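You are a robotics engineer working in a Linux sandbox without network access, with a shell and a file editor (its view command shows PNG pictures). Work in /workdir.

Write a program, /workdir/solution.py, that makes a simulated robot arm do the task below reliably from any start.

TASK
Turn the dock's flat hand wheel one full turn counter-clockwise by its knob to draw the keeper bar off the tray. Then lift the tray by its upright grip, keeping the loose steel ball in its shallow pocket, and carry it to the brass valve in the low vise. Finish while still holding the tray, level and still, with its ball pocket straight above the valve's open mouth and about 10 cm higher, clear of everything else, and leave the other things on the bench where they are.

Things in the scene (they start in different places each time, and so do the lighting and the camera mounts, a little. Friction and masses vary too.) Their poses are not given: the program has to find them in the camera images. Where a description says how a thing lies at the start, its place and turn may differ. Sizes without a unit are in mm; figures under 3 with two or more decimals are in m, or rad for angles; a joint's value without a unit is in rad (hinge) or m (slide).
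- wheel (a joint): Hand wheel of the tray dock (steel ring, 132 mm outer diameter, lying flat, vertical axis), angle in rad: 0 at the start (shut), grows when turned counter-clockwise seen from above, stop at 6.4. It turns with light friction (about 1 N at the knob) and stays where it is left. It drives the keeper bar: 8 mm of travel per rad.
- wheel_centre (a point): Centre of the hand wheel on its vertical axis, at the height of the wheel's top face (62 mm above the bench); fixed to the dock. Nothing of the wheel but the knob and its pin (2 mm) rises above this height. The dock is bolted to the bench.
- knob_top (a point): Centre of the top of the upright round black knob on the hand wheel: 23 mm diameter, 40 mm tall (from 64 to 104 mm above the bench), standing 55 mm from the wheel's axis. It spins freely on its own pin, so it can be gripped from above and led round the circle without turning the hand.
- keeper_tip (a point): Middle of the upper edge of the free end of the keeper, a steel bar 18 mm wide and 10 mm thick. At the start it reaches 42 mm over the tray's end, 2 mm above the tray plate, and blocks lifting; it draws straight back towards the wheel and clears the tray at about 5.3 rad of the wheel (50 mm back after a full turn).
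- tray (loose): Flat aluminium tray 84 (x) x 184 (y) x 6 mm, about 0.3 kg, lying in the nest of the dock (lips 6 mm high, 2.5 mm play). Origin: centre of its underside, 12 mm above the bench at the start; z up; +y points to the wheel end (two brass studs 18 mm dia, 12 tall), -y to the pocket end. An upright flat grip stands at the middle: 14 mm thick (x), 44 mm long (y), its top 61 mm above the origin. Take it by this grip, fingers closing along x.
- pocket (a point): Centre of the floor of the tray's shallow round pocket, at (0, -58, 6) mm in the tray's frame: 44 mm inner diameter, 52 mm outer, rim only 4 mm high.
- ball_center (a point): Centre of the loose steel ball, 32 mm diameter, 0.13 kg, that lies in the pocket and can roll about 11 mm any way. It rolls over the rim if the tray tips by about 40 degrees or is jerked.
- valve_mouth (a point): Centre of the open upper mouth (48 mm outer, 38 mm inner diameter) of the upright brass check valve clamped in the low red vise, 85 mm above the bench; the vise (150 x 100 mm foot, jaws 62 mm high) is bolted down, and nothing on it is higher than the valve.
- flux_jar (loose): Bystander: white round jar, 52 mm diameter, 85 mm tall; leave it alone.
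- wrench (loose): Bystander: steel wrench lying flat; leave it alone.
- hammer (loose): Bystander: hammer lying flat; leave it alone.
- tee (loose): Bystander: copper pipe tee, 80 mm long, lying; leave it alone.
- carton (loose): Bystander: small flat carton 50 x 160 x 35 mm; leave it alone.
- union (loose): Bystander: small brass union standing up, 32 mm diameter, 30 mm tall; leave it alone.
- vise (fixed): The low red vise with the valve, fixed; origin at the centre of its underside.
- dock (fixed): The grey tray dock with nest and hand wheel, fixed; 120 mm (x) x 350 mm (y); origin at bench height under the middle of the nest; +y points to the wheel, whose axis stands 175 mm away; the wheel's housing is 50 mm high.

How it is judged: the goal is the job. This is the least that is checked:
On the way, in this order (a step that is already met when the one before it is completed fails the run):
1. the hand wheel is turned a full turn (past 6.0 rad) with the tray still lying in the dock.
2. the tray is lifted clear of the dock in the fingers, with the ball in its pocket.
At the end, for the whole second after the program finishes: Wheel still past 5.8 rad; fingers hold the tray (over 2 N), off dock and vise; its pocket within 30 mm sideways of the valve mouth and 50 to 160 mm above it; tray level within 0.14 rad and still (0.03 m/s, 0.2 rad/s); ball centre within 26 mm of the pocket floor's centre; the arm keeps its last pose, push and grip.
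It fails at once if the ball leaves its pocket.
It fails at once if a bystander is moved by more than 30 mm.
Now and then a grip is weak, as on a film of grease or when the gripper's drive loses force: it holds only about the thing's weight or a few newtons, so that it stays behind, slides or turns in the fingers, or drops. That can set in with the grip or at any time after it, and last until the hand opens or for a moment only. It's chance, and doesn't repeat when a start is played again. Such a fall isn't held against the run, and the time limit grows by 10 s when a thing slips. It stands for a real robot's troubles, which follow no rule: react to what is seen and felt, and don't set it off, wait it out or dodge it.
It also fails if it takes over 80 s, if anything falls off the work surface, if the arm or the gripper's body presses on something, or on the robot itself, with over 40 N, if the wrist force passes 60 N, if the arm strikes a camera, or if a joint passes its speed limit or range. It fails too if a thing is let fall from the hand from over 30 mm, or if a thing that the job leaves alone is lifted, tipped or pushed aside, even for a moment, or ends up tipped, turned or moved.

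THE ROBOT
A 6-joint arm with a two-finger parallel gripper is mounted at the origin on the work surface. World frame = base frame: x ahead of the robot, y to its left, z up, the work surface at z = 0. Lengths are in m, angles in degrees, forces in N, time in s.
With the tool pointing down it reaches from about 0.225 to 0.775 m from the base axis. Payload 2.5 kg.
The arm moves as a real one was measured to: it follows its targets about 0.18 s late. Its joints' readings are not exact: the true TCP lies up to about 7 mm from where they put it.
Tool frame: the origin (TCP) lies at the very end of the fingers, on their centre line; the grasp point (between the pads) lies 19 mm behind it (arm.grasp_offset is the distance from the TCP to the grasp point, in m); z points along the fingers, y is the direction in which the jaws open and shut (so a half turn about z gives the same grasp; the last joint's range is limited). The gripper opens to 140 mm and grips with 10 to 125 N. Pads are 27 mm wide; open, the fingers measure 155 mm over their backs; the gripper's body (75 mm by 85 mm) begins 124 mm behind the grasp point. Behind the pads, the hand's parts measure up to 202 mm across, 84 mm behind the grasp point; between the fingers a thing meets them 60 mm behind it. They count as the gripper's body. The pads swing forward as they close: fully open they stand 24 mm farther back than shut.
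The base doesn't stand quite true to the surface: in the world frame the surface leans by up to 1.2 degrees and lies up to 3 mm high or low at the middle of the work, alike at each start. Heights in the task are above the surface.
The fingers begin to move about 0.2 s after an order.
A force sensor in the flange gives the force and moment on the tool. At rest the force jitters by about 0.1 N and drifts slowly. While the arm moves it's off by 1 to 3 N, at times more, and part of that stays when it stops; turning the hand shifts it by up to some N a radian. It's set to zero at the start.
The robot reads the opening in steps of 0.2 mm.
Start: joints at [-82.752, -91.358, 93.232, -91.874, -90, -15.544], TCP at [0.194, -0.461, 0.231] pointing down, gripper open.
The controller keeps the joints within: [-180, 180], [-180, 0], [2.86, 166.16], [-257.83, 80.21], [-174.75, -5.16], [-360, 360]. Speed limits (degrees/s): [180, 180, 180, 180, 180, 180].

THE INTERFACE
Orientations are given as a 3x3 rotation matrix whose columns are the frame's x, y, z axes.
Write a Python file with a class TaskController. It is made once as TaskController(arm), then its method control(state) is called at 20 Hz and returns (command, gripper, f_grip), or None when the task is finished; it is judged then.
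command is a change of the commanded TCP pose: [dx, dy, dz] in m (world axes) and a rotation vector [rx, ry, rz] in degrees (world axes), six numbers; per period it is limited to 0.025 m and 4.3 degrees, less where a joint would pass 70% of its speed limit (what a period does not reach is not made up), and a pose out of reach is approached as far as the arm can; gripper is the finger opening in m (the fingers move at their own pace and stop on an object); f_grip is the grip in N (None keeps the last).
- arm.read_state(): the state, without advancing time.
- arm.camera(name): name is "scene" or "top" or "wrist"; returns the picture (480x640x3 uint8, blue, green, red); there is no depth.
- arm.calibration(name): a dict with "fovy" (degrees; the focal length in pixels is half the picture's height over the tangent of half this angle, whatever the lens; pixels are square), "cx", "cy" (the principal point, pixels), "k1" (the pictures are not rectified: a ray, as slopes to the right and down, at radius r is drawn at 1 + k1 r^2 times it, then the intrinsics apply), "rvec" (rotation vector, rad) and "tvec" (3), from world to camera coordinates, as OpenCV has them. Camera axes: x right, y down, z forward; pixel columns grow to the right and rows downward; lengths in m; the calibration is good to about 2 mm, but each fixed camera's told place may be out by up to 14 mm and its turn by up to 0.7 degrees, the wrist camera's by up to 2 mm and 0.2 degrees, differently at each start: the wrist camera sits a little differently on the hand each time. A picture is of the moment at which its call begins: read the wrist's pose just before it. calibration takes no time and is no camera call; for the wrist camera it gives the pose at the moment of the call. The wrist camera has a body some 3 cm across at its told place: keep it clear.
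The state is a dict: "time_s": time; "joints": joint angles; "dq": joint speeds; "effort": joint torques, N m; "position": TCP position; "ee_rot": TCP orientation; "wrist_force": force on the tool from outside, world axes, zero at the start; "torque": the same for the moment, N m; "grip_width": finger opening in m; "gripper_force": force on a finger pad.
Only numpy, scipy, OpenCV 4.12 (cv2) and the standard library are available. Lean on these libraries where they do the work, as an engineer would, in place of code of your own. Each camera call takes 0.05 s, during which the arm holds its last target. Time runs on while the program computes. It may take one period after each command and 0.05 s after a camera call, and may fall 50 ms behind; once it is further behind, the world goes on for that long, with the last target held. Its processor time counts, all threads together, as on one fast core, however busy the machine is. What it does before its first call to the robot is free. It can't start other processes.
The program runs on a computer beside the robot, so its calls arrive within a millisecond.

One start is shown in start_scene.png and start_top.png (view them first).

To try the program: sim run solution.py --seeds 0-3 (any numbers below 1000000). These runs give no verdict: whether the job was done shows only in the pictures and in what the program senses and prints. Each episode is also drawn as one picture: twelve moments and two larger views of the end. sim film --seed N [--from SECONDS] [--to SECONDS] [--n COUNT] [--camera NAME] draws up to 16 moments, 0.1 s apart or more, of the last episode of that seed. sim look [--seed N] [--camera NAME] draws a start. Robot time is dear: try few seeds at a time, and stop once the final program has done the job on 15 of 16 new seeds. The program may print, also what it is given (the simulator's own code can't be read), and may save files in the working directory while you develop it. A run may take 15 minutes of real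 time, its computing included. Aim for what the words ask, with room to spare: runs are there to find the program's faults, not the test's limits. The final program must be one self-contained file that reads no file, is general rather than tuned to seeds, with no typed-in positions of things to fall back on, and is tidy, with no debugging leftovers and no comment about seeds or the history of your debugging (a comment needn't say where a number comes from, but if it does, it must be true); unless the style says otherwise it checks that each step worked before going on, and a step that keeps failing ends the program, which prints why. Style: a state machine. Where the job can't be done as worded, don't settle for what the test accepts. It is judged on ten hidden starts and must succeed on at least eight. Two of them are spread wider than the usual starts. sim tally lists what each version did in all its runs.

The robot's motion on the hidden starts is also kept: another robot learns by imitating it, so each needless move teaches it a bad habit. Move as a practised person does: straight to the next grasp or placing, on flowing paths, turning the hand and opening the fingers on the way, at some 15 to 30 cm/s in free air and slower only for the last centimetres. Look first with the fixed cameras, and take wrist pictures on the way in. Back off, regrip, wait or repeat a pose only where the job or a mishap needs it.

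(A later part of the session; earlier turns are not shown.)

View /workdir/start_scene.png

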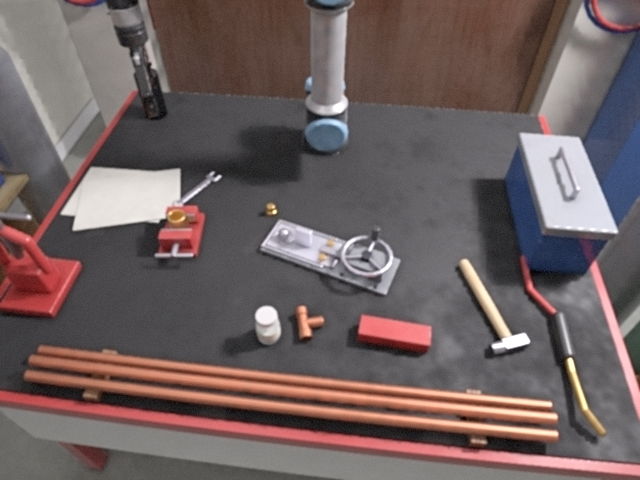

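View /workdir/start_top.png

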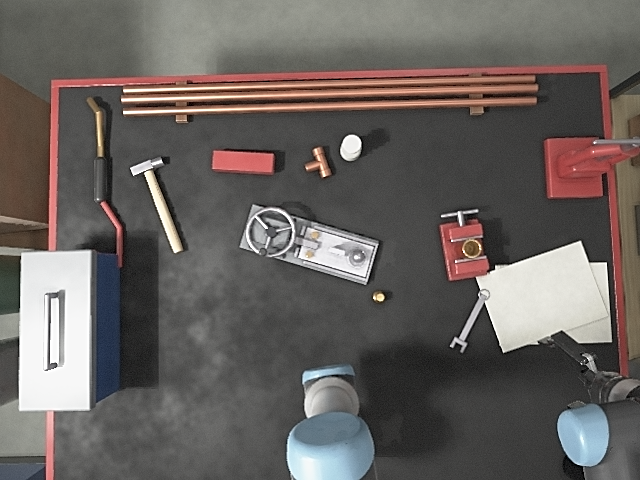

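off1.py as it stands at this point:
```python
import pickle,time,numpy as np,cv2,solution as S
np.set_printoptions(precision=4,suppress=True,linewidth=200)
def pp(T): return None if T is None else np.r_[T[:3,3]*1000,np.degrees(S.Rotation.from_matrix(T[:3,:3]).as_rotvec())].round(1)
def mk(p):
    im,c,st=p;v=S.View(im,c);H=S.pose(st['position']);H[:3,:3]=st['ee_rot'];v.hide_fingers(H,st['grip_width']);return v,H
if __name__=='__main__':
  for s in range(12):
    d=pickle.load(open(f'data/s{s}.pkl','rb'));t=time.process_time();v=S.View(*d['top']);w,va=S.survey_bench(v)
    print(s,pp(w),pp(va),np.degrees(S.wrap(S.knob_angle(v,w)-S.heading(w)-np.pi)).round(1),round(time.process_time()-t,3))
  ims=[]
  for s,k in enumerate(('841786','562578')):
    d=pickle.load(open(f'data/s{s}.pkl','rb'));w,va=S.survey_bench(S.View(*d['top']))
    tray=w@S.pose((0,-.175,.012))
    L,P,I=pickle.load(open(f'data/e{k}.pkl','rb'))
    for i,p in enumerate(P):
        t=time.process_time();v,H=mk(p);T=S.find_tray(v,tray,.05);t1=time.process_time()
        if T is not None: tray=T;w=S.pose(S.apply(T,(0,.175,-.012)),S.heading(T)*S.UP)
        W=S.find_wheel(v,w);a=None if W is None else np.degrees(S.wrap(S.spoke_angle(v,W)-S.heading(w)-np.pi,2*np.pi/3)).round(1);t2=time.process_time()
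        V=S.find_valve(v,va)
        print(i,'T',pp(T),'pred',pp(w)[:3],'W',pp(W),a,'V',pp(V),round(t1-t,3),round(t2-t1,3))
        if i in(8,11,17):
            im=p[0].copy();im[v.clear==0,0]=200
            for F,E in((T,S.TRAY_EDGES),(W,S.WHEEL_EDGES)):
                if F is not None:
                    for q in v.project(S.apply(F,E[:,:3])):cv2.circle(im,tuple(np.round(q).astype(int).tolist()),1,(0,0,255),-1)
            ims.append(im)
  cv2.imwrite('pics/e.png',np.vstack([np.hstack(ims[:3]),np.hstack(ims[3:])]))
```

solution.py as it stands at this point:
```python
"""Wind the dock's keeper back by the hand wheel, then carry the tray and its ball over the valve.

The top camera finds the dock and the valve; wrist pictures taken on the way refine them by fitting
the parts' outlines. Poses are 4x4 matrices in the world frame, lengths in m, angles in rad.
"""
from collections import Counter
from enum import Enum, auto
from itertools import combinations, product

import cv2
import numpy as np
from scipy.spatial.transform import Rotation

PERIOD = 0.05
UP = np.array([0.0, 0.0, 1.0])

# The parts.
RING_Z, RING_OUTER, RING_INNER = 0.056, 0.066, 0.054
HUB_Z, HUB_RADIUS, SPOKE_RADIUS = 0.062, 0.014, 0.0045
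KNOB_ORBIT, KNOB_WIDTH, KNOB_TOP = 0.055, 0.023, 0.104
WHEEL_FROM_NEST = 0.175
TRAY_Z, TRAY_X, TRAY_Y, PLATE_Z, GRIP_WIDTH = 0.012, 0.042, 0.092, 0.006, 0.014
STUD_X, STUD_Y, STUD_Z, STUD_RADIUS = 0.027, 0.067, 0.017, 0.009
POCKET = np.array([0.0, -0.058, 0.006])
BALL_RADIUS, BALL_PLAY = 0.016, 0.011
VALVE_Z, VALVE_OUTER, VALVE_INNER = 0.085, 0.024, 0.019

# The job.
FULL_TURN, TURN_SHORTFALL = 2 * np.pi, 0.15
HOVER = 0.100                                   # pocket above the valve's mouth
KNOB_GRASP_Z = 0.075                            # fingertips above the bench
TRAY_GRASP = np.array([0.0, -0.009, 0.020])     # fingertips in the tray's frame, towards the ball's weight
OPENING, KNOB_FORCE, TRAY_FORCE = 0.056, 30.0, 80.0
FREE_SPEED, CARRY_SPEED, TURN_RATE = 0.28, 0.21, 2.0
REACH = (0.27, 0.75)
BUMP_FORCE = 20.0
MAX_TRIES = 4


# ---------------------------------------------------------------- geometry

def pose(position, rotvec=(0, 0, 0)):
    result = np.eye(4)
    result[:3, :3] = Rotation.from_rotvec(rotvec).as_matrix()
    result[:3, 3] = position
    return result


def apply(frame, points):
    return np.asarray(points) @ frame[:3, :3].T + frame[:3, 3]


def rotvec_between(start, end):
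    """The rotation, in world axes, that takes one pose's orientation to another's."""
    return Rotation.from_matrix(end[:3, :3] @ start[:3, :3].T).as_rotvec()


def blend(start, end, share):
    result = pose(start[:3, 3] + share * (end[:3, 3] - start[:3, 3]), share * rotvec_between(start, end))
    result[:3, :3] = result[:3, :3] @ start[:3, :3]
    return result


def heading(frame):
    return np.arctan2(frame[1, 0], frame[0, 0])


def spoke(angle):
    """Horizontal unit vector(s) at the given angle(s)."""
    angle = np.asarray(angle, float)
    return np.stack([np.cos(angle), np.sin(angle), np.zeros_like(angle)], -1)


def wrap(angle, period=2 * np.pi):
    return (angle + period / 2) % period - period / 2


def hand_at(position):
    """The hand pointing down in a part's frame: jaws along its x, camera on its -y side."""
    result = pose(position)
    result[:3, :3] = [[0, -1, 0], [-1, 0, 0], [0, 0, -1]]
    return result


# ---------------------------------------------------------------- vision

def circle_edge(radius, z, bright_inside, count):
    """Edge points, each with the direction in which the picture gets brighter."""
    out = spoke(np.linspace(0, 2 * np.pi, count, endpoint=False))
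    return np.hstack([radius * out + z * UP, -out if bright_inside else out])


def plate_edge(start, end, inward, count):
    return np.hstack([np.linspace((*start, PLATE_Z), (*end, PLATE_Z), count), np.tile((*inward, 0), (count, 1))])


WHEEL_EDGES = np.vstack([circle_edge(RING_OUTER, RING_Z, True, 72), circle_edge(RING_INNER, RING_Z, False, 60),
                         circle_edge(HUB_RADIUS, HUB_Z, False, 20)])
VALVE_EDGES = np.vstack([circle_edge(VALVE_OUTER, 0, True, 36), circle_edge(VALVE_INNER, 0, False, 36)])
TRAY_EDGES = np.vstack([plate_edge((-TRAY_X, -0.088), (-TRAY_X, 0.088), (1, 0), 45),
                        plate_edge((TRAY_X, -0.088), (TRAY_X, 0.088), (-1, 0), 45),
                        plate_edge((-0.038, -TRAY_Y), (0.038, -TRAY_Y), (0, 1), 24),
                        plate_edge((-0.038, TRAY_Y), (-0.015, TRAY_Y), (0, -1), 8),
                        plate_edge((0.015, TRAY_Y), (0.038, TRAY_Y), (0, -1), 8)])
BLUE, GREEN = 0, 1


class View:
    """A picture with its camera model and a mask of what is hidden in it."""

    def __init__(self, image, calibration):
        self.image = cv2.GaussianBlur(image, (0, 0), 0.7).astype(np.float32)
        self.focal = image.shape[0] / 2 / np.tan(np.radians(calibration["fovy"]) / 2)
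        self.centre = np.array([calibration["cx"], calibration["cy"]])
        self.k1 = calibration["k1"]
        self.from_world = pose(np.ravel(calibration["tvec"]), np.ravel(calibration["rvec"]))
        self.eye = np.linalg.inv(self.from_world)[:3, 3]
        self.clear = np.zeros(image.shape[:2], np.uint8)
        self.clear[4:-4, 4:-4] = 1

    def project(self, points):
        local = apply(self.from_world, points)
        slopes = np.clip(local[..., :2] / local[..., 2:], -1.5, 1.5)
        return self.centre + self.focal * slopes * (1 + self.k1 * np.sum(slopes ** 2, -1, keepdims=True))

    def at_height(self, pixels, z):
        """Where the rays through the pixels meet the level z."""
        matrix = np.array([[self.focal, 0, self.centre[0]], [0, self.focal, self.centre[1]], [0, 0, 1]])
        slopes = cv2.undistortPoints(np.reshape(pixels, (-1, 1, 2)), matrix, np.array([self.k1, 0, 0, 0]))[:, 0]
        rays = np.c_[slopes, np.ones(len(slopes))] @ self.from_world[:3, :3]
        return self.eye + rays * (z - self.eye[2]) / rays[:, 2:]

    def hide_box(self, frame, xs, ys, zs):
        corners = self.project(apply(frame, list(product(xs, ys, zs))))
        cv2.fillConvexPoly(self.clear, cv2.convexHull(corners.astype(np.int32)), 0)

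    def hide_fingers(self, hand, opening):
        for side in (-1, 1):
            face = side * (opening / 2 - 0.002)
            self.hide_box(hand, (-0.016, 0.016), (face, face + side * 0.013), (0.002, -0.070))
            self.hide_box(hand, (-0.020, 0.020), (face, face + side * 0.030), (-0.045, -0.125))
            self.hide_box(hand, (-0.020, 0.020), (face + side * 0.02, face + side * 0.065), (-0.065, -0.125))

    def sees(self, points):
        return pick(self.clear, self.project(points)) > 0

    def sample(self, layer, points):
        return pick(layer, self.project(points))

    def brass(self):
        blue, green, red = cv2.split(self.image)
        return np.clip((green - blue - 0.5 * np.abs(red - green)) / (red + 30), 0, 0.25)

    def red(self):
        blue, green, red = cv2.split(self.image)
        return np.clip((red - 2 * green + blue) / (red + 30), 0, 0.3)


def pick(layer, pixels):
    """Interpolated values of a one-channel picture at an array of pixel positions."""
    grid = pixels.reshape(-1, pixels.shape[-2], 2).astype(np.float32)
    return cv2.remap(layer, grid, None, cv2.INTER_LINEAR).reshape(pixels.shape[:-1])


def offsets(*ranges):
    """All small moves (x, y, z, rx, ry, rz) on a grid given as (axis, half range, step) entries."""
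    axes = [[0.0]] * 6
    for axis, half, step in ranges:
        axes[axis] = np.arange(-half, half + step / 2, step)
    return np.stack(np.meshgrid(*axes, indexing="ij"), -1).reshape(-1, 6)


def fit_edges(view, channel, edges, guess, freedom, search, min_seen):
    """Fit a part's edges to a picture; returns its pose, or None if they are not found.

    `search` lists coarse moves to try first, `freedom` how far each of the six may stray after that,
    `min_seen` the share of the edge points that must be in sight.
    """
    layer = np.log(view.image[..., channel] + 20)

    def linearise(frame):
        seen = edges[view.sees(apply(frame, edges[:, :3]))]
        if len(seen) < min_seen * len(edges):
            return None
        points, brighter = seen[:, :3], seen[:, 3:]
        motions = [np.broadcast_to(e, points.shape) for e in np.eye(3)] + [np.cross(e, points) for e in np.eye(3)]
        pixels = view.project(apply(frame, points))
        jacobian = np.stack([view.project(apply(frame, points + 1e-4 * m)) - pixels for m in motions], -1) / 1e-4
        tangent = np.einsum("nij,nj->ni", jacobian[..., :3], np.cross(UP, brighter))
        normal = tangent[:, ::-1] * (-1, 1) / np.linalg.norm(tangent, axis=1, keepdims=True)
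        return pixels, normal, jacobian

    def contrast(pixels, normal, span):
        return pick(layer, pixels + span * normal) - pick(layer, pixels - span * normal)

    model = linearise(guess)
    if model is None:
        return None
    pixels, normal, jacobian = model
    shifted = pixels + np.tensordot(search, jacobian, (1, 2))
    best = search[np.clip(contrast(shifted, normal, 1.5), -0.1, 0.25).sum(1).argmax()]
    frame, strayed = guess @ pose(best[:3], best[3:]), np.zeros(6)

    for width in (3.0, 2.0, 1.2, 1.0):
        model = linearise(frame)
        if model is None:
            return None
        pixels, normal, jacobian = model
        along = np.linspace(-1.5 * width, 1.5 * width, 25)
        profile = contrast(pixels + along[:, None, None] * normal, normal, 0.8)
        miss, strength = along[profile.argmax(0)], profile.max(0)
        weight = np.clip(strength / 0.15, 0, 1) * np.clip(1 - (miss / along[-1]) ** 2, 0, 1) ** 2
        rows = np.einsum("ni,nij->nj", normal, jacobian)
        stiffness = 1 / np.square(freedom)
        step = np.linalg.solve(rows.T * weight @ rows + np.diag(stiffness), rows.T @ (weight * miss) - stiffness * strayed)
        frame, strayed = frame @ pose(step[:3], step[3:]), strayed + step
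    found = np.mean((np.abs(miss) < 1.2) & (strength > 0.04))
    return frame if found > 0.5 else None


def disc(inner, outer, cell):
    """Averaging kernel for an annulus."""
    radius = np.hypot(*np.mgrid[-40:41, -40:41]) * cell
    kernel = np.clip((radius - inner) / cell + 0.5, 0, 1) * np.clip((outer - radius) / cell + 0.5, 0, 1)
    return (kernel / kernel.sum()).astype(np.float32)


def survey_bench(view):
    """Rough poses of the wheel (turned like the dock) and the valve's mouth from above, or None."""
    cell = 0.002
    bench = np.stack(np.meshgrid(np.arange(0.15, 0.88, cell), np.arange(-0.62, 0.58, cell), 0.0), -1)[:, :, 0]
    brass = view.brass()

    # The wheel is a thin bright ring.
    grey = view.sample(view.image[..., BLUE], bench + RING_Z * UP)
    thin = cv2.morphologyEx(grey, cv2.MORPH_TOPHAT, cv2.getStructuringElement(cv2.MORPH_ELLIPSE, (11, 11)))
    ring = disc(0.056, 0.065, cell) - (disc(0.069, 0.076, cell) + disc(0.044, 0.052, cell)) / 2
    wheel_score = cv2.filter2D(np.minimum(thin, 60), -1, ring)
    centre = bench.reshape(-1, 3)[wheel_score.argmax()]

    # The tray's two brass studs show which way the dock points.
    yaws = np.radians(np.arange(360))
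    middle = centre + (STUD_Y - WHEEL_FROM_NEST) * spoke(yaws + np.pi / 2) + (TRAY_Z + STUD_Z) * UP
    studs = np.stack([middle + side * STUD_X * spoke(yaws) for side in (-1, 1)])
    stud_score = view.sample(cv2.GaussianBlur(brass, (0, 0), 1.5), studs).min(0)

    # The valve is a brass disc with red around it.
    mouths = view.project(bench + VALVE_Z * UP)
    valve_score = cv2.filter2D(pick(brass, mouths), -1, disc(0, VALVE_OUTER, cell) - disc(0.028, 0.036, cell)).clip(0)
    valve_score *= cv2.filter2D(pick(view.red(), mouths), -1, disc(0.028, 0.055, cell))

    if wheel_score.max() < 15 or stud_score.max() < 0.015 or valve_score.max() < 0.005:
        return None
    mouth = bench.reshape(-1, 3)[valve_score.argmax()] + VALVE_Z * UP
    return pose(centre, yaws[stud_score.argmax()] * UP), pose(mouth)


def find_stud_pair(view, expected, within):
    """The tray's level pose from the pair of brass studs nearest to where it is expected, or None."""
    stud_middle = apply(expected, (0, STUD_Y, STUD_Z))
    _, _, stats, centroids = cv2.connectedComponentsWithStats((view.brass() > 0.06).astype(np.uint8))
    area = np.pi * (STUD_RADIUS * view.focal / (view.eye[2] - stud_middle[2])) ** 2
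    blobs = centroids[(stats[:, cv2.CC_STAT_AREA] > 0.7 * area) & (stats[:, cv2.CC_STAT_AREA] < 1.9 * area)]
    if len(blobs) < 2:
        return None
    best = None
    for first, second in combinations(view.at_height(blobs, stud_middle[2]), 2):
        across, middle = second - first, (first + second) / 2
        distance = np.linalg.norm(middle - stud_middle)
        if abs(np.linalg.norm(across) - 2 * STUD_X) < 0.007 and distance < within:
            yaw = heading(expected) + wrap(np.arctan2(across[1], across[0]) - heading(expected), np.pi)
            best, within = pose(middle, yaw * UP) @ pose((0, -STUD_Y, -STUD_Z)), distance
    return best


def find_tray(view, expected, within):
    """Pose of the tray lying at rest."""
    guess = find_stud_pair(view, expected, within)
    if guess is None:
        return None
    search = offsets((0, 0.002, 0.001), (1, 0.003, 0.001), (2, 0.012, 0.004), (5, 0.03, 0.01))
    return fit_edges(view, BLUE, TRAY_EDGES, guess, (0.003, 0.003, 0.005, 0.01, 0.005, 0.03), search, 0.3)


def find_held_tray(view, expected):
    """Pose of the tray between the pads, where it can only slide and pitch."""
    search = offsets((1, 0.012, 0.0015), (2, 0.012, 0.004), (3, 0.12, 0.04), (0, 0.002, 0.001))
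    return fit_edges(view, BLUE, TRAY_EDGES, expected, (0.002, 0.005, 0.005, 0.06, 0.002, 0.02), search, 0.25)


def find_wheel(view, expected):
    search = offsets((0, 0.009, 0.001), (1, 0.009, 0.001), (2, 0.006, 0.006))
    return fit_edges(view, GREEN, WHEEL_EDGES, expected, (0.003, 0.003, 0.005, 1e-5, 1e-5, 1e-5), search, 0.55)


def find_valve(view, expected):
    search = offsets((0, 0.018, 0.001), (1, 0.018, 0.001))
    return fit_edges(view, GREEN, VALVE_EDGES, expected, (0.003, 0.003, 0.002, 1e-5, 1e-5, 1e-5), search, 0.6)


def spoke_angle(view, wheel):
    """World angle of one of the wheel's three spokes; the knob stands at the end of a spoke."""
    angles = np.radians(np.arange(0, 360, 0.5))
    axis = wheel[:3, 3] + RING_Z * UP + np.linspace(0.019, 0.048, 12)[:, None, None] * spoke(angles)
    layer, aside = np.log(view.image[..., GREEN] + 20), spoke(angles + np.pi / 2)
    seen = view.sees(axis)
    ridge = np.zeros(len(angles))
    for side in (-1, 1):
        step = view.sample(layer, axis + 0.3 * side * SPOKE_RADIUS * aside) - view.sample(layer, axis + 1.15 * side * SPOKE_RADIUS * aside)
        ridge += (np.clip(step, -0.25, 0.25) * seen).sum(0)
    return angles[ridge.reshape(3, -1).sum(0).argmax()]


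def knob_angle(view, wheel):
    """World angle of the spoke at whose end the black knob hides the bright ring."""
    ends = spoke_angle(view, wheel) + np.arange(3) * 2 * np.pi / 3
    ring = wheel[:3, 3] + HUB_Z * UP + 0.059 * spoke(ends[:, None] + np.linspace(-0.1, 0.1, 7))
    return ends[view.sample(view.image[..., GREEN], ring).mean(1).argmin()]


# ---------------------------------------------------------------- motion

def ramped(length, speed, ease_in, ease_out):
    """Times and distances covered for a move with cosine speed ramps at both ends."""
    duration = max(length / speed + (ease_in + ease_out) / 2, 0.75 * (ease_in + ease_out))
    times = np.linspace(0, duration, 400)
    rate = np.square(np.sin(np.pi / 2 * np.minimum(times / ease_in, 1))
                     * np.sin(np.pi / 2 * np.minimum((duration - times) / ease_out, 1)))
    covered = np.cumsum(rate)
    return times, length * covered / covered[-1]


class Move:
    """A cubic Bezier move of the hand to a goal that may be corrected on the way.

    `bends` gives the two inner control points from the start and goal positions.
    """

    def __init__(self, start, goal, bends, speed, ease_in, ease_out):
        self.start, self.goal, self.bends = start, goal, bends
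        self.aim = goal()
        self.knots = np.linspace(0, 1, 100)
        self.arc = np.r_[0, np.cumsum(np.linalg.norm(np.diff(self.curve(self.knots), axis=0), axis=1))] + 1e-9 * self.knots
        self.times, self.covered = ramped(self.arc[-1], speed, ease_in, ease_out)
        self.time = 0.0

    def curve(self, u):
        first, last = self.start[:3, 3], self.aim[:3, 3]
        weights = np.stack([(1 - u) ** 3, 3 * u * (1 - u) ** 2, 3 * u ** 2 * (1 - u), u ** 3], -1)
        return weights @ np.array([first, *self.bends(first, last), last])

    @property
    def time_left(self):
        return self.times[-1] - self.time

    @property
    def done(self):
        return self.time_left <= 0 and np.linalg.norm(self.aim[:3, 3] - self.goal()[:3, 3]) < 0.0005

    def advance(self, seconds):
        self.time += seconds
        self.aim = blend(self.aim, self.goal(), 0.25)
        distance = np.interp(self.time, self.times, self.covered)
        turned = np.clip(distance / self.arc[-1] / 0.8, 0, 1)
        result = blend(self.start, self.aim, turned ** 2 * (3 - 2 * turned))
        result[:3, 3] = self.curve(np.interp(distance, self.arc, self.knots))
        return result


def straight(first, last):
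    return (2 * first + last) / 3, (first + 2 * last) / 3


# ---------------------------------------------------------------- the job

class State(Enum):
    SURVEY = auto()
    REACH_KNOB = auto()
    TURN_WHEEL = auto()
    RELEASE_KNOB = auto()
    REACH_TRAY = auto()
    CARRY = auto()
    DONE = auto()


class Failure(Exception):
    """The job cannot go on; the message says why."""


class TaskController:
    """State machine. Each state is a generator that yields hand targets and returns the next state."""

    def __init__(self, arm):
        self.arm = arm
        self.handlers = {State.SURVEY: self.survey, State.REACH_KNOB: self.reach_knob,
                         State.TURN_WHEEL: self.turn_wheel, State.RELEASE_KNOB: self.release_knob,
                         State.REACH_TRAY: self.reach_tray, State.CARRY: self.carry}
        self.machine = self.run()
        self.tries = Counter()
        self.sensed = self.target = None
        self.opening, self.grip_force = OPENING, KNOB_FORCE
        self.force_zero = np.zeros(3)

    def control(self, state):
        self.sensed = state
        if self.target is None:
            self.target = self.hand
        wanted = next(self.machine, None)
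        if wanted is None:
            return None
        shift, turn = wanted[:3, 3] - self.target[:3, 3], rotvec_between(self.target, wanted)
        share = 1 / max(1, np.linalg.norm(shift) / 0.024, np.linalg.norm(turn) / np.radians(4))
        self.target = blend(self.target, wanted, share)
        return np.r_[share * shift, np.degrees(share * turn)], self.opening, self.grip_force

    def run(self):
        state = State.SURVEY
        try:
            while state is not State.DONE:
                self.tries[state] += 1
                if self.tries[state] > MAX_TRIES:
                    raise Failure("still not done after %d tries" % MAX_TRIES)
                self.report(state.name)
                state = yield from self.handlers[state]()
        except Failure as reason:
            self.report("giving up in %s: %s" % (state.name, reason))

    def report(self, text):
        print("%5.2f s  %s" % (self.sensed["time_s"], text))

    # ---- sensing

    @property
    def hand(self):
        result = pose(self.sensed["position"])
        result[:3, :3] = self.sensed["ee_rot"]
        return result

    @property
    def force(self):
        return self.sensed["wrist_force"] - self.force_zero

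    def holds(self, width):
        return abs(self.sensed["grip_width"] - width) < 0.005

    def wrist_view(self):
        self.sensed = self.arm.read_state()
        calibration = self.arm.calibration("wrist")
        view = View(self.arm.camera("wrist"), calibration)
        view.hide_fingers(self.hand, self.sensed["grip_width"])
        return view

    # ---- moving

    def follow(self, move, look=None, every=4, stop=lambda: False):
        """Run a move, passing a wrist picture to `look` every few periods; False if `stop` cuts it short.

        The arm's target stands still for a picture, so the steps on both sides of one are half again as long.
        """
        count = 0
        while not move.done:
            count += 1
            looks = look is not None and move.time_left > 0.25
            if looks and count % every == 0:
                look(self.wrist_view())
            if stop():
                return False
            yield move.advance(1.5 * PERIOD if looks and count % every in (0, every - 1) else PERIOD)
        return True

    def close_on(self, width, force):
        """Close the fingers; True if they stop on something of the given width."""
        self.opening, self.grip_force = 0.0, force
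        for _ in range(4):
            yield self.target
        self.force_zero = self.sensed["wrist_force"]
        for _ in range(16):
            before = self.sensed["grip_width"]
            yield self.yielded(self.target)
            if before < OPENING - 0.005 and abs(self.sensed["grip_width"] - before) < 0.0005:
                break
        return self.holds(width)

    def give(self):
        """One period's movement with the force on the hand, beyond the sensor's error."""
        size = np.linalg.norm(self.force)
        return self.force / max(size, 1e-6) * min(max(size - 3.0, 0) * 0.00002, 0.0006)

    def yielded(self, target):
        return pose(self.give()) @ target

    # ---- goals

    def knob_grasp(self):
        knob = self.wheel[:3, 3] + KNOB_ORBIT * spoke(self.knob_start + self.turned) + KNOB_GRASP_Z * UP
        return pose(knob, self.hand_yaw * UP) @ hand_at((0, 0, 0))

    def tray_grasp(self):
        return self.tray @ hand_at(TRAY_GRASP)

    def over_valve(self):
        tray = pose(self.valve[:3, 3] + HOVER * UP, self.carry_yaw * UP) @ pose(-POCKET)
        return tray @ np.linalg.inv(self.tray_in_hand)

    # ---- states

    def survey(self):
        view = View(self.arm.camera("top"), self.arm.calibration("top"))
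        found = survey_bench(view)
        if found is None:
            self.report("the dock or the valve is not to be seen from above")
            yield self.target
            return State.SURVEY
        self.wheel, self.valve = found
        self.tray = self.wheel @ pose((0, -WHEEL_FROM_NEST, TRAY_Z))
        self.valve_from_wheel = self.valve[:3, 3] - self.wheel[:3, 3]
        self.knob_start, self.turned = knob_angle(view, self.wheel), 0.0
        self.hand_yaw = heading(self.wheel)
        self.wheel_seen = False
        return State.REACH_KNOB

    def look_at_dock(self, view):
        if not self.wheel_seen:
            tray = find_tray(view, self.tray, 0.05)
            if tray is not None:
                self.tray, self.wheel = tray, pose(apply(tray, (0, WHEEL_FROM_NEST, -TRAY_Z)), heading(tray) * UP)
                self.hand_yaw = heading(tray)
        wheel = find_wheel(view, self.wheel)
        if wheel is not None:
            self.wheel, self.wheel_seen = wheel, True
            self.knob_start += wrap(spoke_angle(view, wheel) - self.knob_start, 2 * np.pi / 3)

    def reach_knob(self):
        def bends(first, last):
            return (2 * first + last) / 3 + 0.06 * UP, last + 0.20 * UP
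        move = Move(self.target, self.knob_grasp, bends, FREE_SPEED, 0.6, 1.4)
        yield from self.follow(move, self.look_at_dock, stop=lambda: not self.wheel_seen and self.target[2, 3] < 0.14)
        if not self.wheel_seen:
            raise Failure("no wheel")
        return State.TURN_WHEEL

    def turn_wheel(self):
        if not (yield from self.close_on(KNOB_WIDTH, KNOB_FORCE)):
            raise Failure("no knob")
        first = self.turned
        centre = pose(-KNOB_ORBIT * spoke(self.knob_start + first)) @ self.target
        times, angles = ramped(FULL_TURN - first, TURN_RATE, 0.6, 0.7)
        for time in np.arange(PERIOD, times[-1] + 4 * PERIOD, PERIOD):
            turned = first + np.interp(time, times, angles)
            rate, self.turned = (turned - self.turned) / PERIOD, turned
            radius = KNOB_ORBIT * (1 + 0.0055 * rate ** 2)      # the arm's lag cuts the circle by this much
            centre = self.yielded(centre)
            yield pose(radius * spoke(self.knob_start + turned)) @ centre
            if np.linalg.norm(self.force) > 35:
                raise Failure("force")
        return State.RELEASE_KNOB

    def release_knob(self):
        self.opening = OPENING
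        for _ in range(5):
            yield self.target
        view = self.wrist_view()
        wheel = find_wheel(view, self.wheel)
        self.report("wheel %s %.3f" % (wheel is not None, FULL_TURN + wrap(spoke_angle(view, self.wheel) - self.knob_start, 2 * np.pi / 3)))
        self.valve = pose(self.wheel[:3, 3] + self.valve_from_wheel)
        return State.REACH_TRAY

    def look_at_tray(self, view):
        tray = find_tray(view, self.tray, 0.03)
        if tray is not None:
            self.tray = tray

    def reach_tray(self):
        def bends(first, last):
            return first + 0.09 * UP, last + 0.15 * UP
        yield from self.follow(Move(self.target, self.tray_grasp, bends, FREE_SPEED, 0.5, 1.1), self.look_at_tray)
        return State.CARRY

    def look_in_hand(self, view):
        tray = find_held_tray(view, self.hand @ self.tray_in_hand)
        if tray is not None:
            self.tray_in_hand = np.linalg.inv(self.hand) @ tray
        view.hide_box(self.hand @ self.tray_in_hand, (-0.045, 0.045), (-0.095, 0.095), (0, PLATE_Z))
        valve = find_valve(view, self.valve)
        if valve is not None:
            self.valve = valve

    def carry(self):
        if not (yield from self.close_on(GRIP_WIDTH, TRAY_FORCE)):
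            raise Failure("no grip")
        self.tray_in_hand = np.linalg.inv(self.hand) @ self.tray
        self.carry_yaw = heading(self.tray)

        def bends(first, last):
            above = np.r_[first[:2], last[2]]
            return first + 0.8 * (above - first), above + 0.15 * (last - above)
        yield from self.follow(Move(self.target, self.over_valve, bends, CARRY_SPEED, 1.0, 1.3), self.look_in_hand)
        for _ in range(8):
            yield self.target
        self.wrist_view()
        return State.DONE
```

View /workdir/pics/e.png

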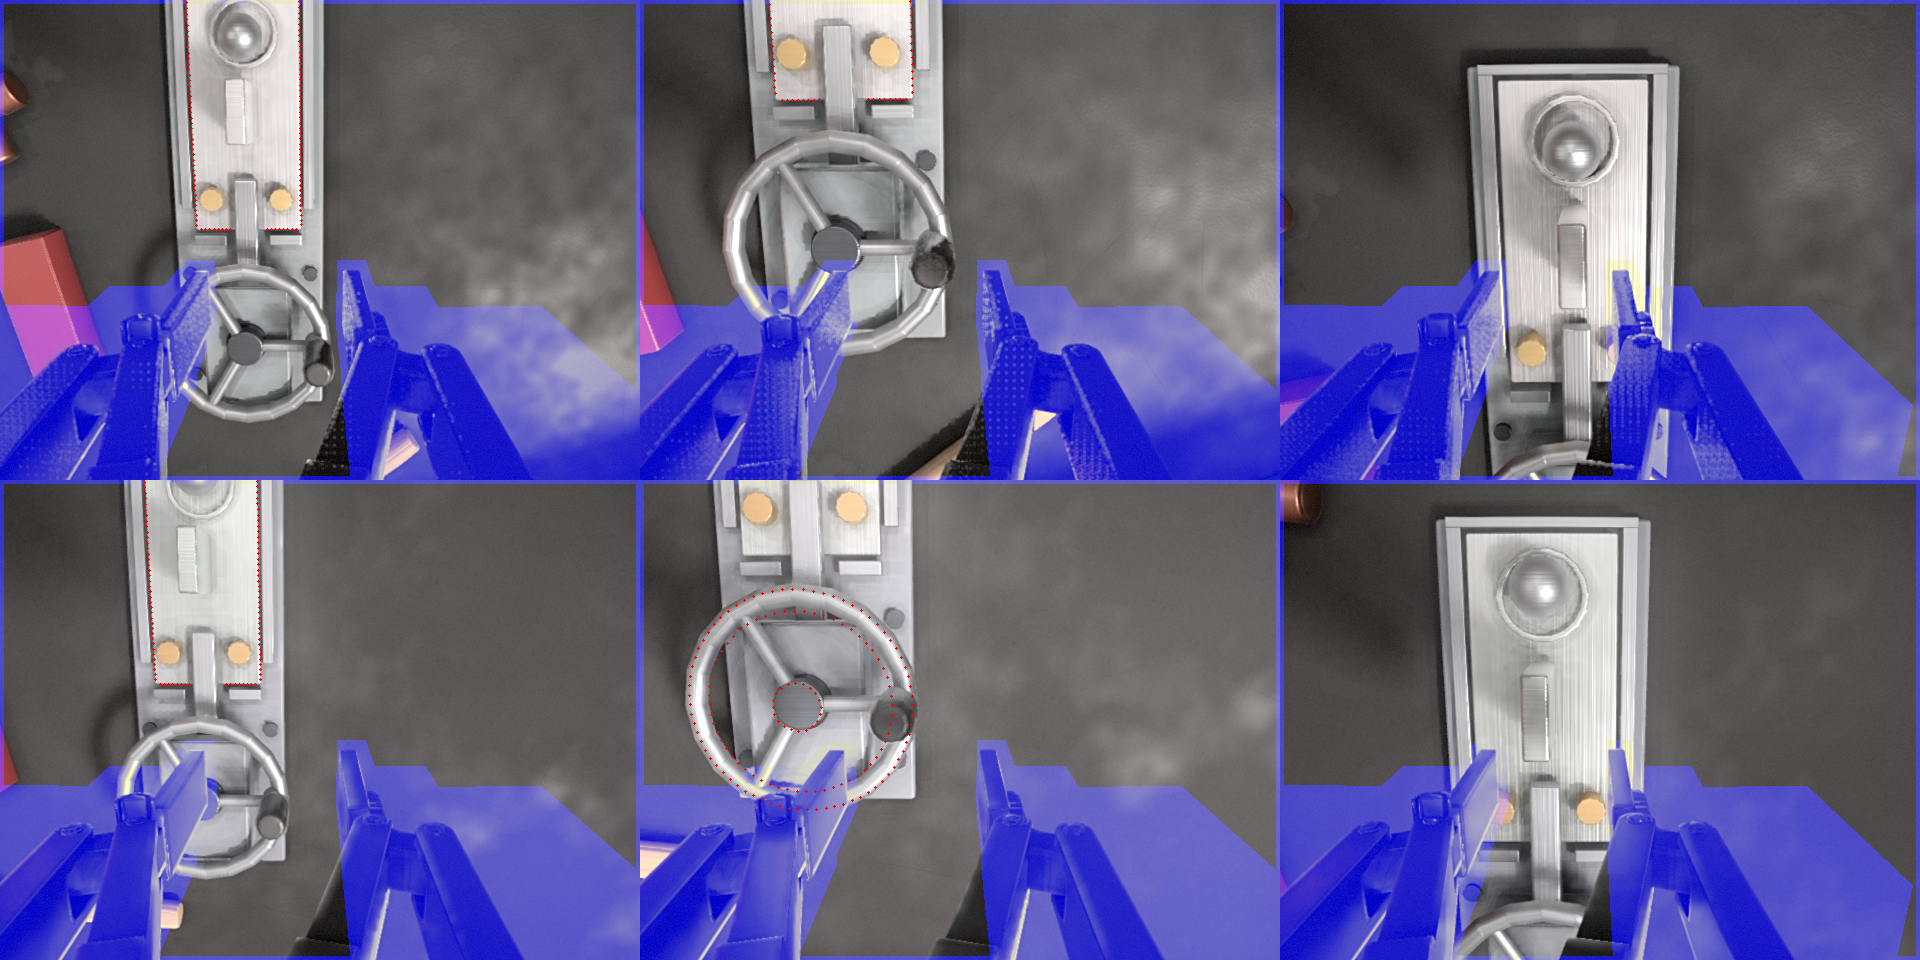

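```bash
cd /workdir; export OPENBLAS_NUM_THREADS=1; python3 - <<'E'
from off1 import *
ims=[]
for k,c0 in(('841786',(.5588,.276)),('562578',(.4945,.3168))):
  L,P,I=pickle.load(open(f'data/e{k}.pkl','rb'))
  for i in(9,11):
    v,H=mk(P[i]);a=np.radians(np.arange(0,360,.4));r=np.arange(0.008,.074,.0003)
    pts=np.r_[c0,.063]+r[:,None,None]*S.spoke(a)
    ims.append(cv2.remap(P[i][0],v.project(pts).astype(np.float32),None,cv2.INTER_CUBIC))
    pr=np.median(ims[-1][...,1],1);print(k,i,[(round(x*1000,1),int(y)) for x,y in zip(r,pr) if x>.051 or .011<x<.017][::2])
cv2.imwrite('pics/e.png',np.vstack(ims))
E
```

View /workdir/pics/e.png

```text
841786 9 [(np.float64(11.3), 108), (np.float64(11.9), 106), (np.float64(12.5), 103), (np.float64(13.1), 104), (np.float64(13.7), 112), (np.float64(14.3), 109), (np.float64(14.9), 101), (np.float64(15.5), 112), (np.float64(16.1), 130), (np.float64(16.7), 134), (np.float64(51.2), 108), (np.float64(51.8), 110), (np.float64(52.4), 114), (np.float64(53.0), 111), (np.float64(53.6), 122), (np.float64(54.2), 125), (np.float64(54.8), 125), (np.float64(55.4), 127), (np.float64(56.0), 130), (np.float64(56.6), 136), (np.float64(57.2), 148), (np.float64(57.8), 168), (np.float64(58.4), 184), (np.float64(59.0), 189), (np.float64(59.6), 193), (np.float64(60.2), 199), (np.float64(60.8), 201), (np.float64(61.4), 196), (np.float64(62.0), 187), (np.float64(62.6), 176), (np.float64(63.2), 162), (np.float64(63.8), 145), (np.float64(64.4), 133), (np.float64(65.0), 128), (np.float64(65.6), 124), (np.float64(66.2), 123), (np.float64(66.8), 120), (np.float64(67.4), 106), (np.float64(68.0), 91), (np.float64(68.6), 86), (np.float64(69.2), 86), (np.float64(69.8), 87), (np.float64(70.4), 88), (np.float64(71.0), 88), (np.float64(71.6), 88), (np.float64(72.2), 88), (np.float64(72.8), 88), (np.float64(73.4), 88), (np.float64(74.0), 88)]
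841786 11 [(np.float64(11.3), 104), (np.float64(11.9), 104), (np.float64(12.5), 102), (np.float64(13.1), 101), (np.float64(13.7), 104), (np.float64(14.3), 104), (np.float64(14.9), 91), (np.float64(15.5), 90), (np.float64(16.1), 102), (np.float64(16.7), 116), (np.float64(51.2), 99), (np.float64(51.8), 96), (np.float64(52.4), 94), (np.float64(53.0), 93), (np.float64(53.6), 101), (np.float64(54.2), 118), (np.float64(54.8), 125), (np.float64(55.4), 128), (np.float64(56.0), 132), (np.float64(56.6), 137), (np.float64(57.2), 145), (np.float64(57.8), 159), (np.float64(58.4), 169), (np.float64(59.0), 176), (np.float64(59.6), 182), (np.float64(60.2), 190), (np.float64(60.8), 192), (np.float64(61.4), 186), (np.float64(62.0), 181), (np.float64(62.6), 174), (np.float64(63.2), 158), (np.float64(63.8), 147), (np.float64(64.4), 137), (np.float64(65.0), 132), (np.float64(65.6), 130), (np.float64(66.2), 128), (np.float64(66.8), 123), (np.float64(67.4), 110), (np.float64(68.0), 94), (np.float64(68.6), 90), (np.float64(69.2), 90), (np.float64(69.8), 91), (np.float64(70.4), 91), (np.float64(71.0), 91), (np.float64(71.6), 91), (np.float64(72.2), 91), (np.float64(72.8), 92), (np.float64(73.4), 92), (np.float64(74.0), 92)]
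562578 9 [(np.float64(11.3), 130), (np.float64(11.9), 127), (np.float64(12.5), 127), (np.float64(13.1), 125), (np.float64(13.7), 124), (np.float64(14.3), 119), (np.float64(14.9), 108), (np.float64(15.5), 105), (np.float64(16.1), 110), (np.float64(16.7), 119), (np.float64(51.2), 105), (np.float64(51.8), 106), (np.float64(52.4), 107), (np.float64(53.0), 109), (np.float64(53.6), 122), (np.float64(54.2), 132), (np.float64(54.8), 132), (np.float64(55.4), 133), (np.float64(56.0), 138), (np.float64(56.6), 149), (np.float64(57.2), 160), (np.float64(57.8), 171), (np.float64(58.4), 181), (np.float64(59.0), 191), (np.float64(59.6), 198), (np.float64(60.2), 200), (np.float64(60.8), 202), (np.float64(61.4), 203), (np.float64(62.0), 194), (np.float64(62.6), 181), (np.float64(63.2), 163), (np.float64(63.8), 152), (np.float64(64.4), 146), (np.float64(65.0), 140), (np.float64(65.6), 138), (np.float64(66.2), 140), (np.float64(66.8), 131), (np.float64(67.4), 117), (np.float64(68.0), 102), (np.float64(68.6), 100), (np.float64(69.2), 100), (np.float64(69.8), 100), (np.float64(70.4), 100), (np.float64(71.0), 99), (np.float64(71.6), 98), (np.float64(72.2), 97), (np.float64(72.8), 97), (np.float64(73.4), 96), (np.float64(74.0), 96)]
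562578 11 [(np.float64(11.3), 130), (np.float64(11.9), 120), (np.float64(12.5), 114), (np.float64(13.1), 112), (np.float64(13.7), 118), (np.float64(14.3), 120), (np.float64(14.9), 104), (np.float64(15.5), 96), (np.float64(16.1), 110), (np.float64(16.7), 128), (np.float64(51.2), 106), (np.float64(51.8), 104), (np.float64(52.4), 104), (np.float64(53.0), 105), (np.float64(53.6), 115), (np.float64(54.2), 129), (np.float64(54.8), 133), (np.float64(55.4), 135), (np.float64(56.0), 142), (np.float64(56.6), 150), (np.float64(57.2), 162), (np.float64(57.8), 174), (np.float64(58.4), 186), (np.float64(59.0), 195), (np.float64(59.6), 199), (np.float64(60.2), 211), (np.float64(60.8), 215), (np.float64(61.4), 205), (np.float64(62.0), 192), (np.float64(62.6), 175), (np.float64(63.2), 165), (np.float64(63.8), 159), (np.float64(64.4), 151), (np.float64(65.0), 146), (np.float64(65.6), 150), (np.float64(66.2), 147), (np.float64(66.8), 146), (np.float64(67.4), 142), (np.float64(68.0), 132), (np.float64(68.6), 118), (np.float64(69.2), 112), (np.float64(69.8), 111), (np.float64(70.4), 111), (np.float64(71.0), 110), (np.float64(71.6), 108), (np.float64(72.2), 107), (np.float64(72.8), 107), (np.float64(73.4), 106), (np.float64(74.0), 105)]
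```

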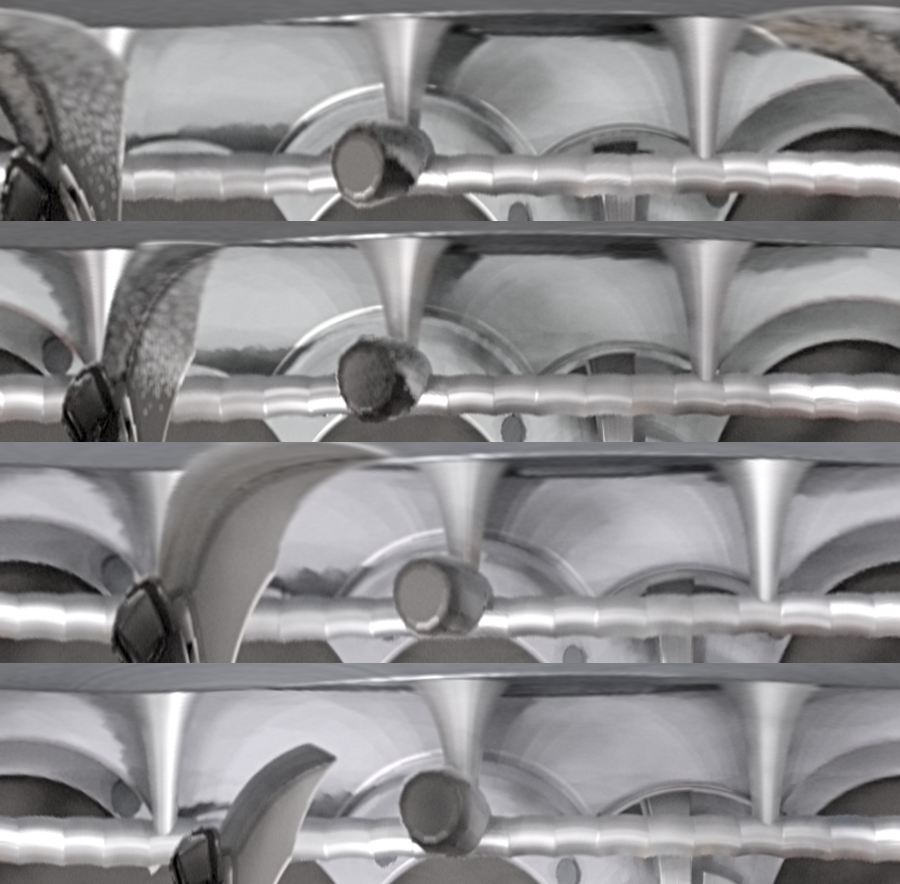

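```bash
cd /workdir; export OPENBLAS_NUM_THREADS=1; python3 - <<'E'
s=open('solution.py').read()
s=s.replace("0.056, 0.066, 0.054","0.057, 0.0667, 0.0537").replace("0.062, 0.014, 0.0045","0.062, 0.0143, 0.0045")
s=s.replace("search, min_seen):","search, min_seen, signed=True):")
s=s.replace("""    `min_seen` the share of the edge points that must be in sight.
""","""    `min_seen` the share of the edge points that must be in sight. Unless `signed`, either side of an
    edge may be the brighter one.
""")
s=s.replace("""        return pick(layer, pixels + span * normal) - pick(layer, pixels - span * normal)
""","""        rise = pick(layer, pixels + span * normal) - pick(layer, pixels - span * normal)
        return rise if signed else np.abs(rise)
""")
s=s.replace("""    search = offsets((0, 0.009, 0.001), (1, 0.009, 0.001), (2, 0.006, 0.006))
    return fit_edges(view, GREEN, WHEEL_EDGES, expected, (0.003, 0.003, 0.005, 1e-5, 1e-5, 1e-5), search, 0.55)""","""    search = offsets((0, 0.006, 0.00075), (1, 0.006, 0.00075))
    return fit_edges(view, GREEN, WHEEL_EDGES, expected, (0.003, 0.003, 0.001, 1e-5, 1e-5, 1e-5), search, 0.55, signed=False)""")
s=s.replace("(face, face + side * 0.030), (-0.045, -0.125))","(face, face + side * 0.030), (-0.045, -0.125))\n            self.hide_box(hand, (-0.020, 0.020), (face - side * 0.012, face), (-0.095, -0.125))")
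s=s.replace("    return frame if found > 0.5","    global FOUND;FOUND=found\n    return frame if found > 0.5")
s=s.replace("PERIOD = 0.05\n","cv2.setNumThreads(1)\n\nPERIOD = 0.05\n")
open('solution.py','w').write(s)
E
sed -i "s/W=S.find_wheel(v,w);/f1=getattr(S,'FOUND',0);S.FOUND=0;W=S.find_wheel(v,w);f2=S.FOUND;S.FOUND=0;/; s/round(t2-t1,3))/round(t2-t1,3),np.round([f1,f2,S.FOUND],2));S.FOUND=0/" off1.py; python3 off1.py | tail -36
```

```text
0 T None pred [566. 280.   0.] W None None V None 0.006 0.001 [0 0 0]
1 T None pred [566. 280.   0.] W None None V None 0.002 0.001 [0 0 0]
2 T None pred [566. 280.   0.] W None None V None 0.002 0.0 [0 0 0]
3 T None pred [566. 280.   0.] W None None V [ 488.7 -347.6   81.8   -0.     0.     0. ] 0.002 0.001 [0.   0.   0.93]
4 T None pred [566. 280.   0.] W None None V [ 490.1 -348.3   82.6    0.     0.    -0. ] 0.003 0.001 [0.   0.   0.89]
5 T None pred [566. 280.   0.] W None None V None 0.002 0.0 [0 0 0]
6 T [498.6 108.7  16.7   0.4  -0.1 -18.5] pred [554.3 274.7   6.1] W None None V None 0.009 0.0 [1. 0. 0.]
7 T [500.5 109.2  18.3   0.2  -0.  -18.5] pred [555.9 275.2   7. ] W None None V None 0.012 0.001 [1. 0. 0.]
8 T [501.6 109.6  18.8   0.4  -0.1 -18.6] pred [557.4 275.6   8.2] W [558.  274.9   8.2   0.   -0.  -18.6] -0.9 V None 0.01 0.005 [1.   0.74 0.  ]
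9 T [502.3 110.1  19.1   0.2  -0.  -18.7] pred [558.4 276.    7.6] W [558.6 276.2   6.5   0.    0.  -18.7] -0.3 V None 0.007 0.006 [1.   0.74 0.  ]
10 T [502.3 110.4  19.3   0.1  -0.  -18.9] pred [558.9 276.    7.5] W [558.8 276.3   6.5   0.    0.  -18.9] 0.4 V None 0.009 0.006 [1.   0.74 0.  ]
11 T [502.6 110.3  18.8   0.    0.  -18.7] pred [558.8 276.    7. ] W [559.1 276.5   6.3   0.   -0.  -18.7] -0.3 V None 0.007 0.006 [1.   0.75 0.  ]
12 T [502.4 110.3  19.1  -0.    0.  -18.8] pred [558.9 275.9   7. ] W [559.  276.5   6.3   0.   -0.  -18.8] -0.2 V None 0.007 0.006 [1.   0.75 0.  ]
13 T [502.4 110.1  19.1   0.1  -0.  -18.7] pred [558.5 275.9   7.4] W [558.8 276.3   6.4   0.    0.  -18.7] -0.3 V None 0.007 0.006 [1.   0.78 0.  ]
14 T [502.  109.9  17.9   0.4  -0.1 -18.5] pred [557.7 275.9   7.1] W None None V None 0.008 0.001 [1. 0. 0.]
15 T [501.2 109.8  17.1   0.3  -0.1 -18.6] pred [557.1 275.8   6. ] W None None V None 0.009 0.0 [1. 0. 0.]
16 T None pred [557.1 275.8   6. ] W None None V None 0.002 0.0 [0 0 0]
17 T None pred [557.1 275.8   6. ] W None None V None 0.002 0.0 [0 0 0]
0 T None pred [478. 336.   0.] W None None V None 0.003 0.001 [0 0 0]
1 T None pred [478. 336.   0.] W None None V None 0.003 0.0 [0 0 0]
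2 T None pred [478. 336.   0.] W None None V None 0.002 0.001 [0 0 0]
3 T None pred [478. 336.   0.] W None None V None 0.002 0.0 [0 0 0]
4 T None pred [478. 336.   0.] W None None V None 0.003 0.0 [0.   0.   0.21]
5 T None pred [478. 336.   0.] W None None V None 0.002 0.0 [0 0 0]
6 T None pred [478. 336.   0.] W None None V None 0.002 0.0 [0 0 0]
7 T [509.7 141.8  17.9   0.2  -0.1   5.9] pred [491.8 315.9   6.4] W None None V None 0.008 0.0 [1. 0. 0.]
8 T [510.9 142.3  18.6   0.4   0.    5.8] pred [493.1 316.5   7.8] W [493.5 316.5   7.4   0.   -0.    5.8] -0.8 V None 0.007 0.005 [1.   0.64 0.  ]
9 T [511.6 142.6  18.9   0.2   0.    5.8] pred [493.8 316.7   7.4] W [493.9 317.3   6.5   0.   -0.    5.8] -0.3 V None 0.007 0.006 [1.   0.74 0.  ]
10 T [512.  142.7  18.3   0.    0.    5.7] pred [494.5 316.8   6.5] W [494.5 317.5   6.1   0.   -0.    5.7] -0.2 V None 0.006 0.006 [1.   0.77 0.  ]
11 T None pred [494.5 316.8   6.5] W [494.8 317.7   6.2   0.   -0.    5.7] 0.8 V None 0.003 0.006 [0.   0.69 0.  ]
12 T None pred [494.5 316.8   6.5] W [494.8 317.6   6.   -0.   -0.    5.7] 1.3 V None 0.003 0.006 [0.   0.68 0.  ]
13 T [511.9 142.6  18.6  -0.   -0.    5.7] pred [494.6 316.7   6.6] W [494.4 317.5   6.3   0.   -0.    5.7] -0.7 V None 0.007 0.006 [1.   0.74 0.  ]
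14 T [511.3 142.2  18.4   0.4  -0.    5.9] pred [493.3 316.4   7.6] W [493.4 316.8   6.9   0.    0.    5.9] -0.9 V None 0.007 0.006 [1.   0.71 0.  ]
15 T [510.5 141.7  17.2   0.9   0.    5.9] pred [492.4 316.    8. ] W None None V None 0.008 0.001 [1. 0. 0.]
16 T None pred [492.4 316.    8. ] W None None V None 0.002 0.0 [0 0 0]
17 T None pred [492.4 316.    8. ] W None None V None 0.002 0.0 [0 0 0]
```

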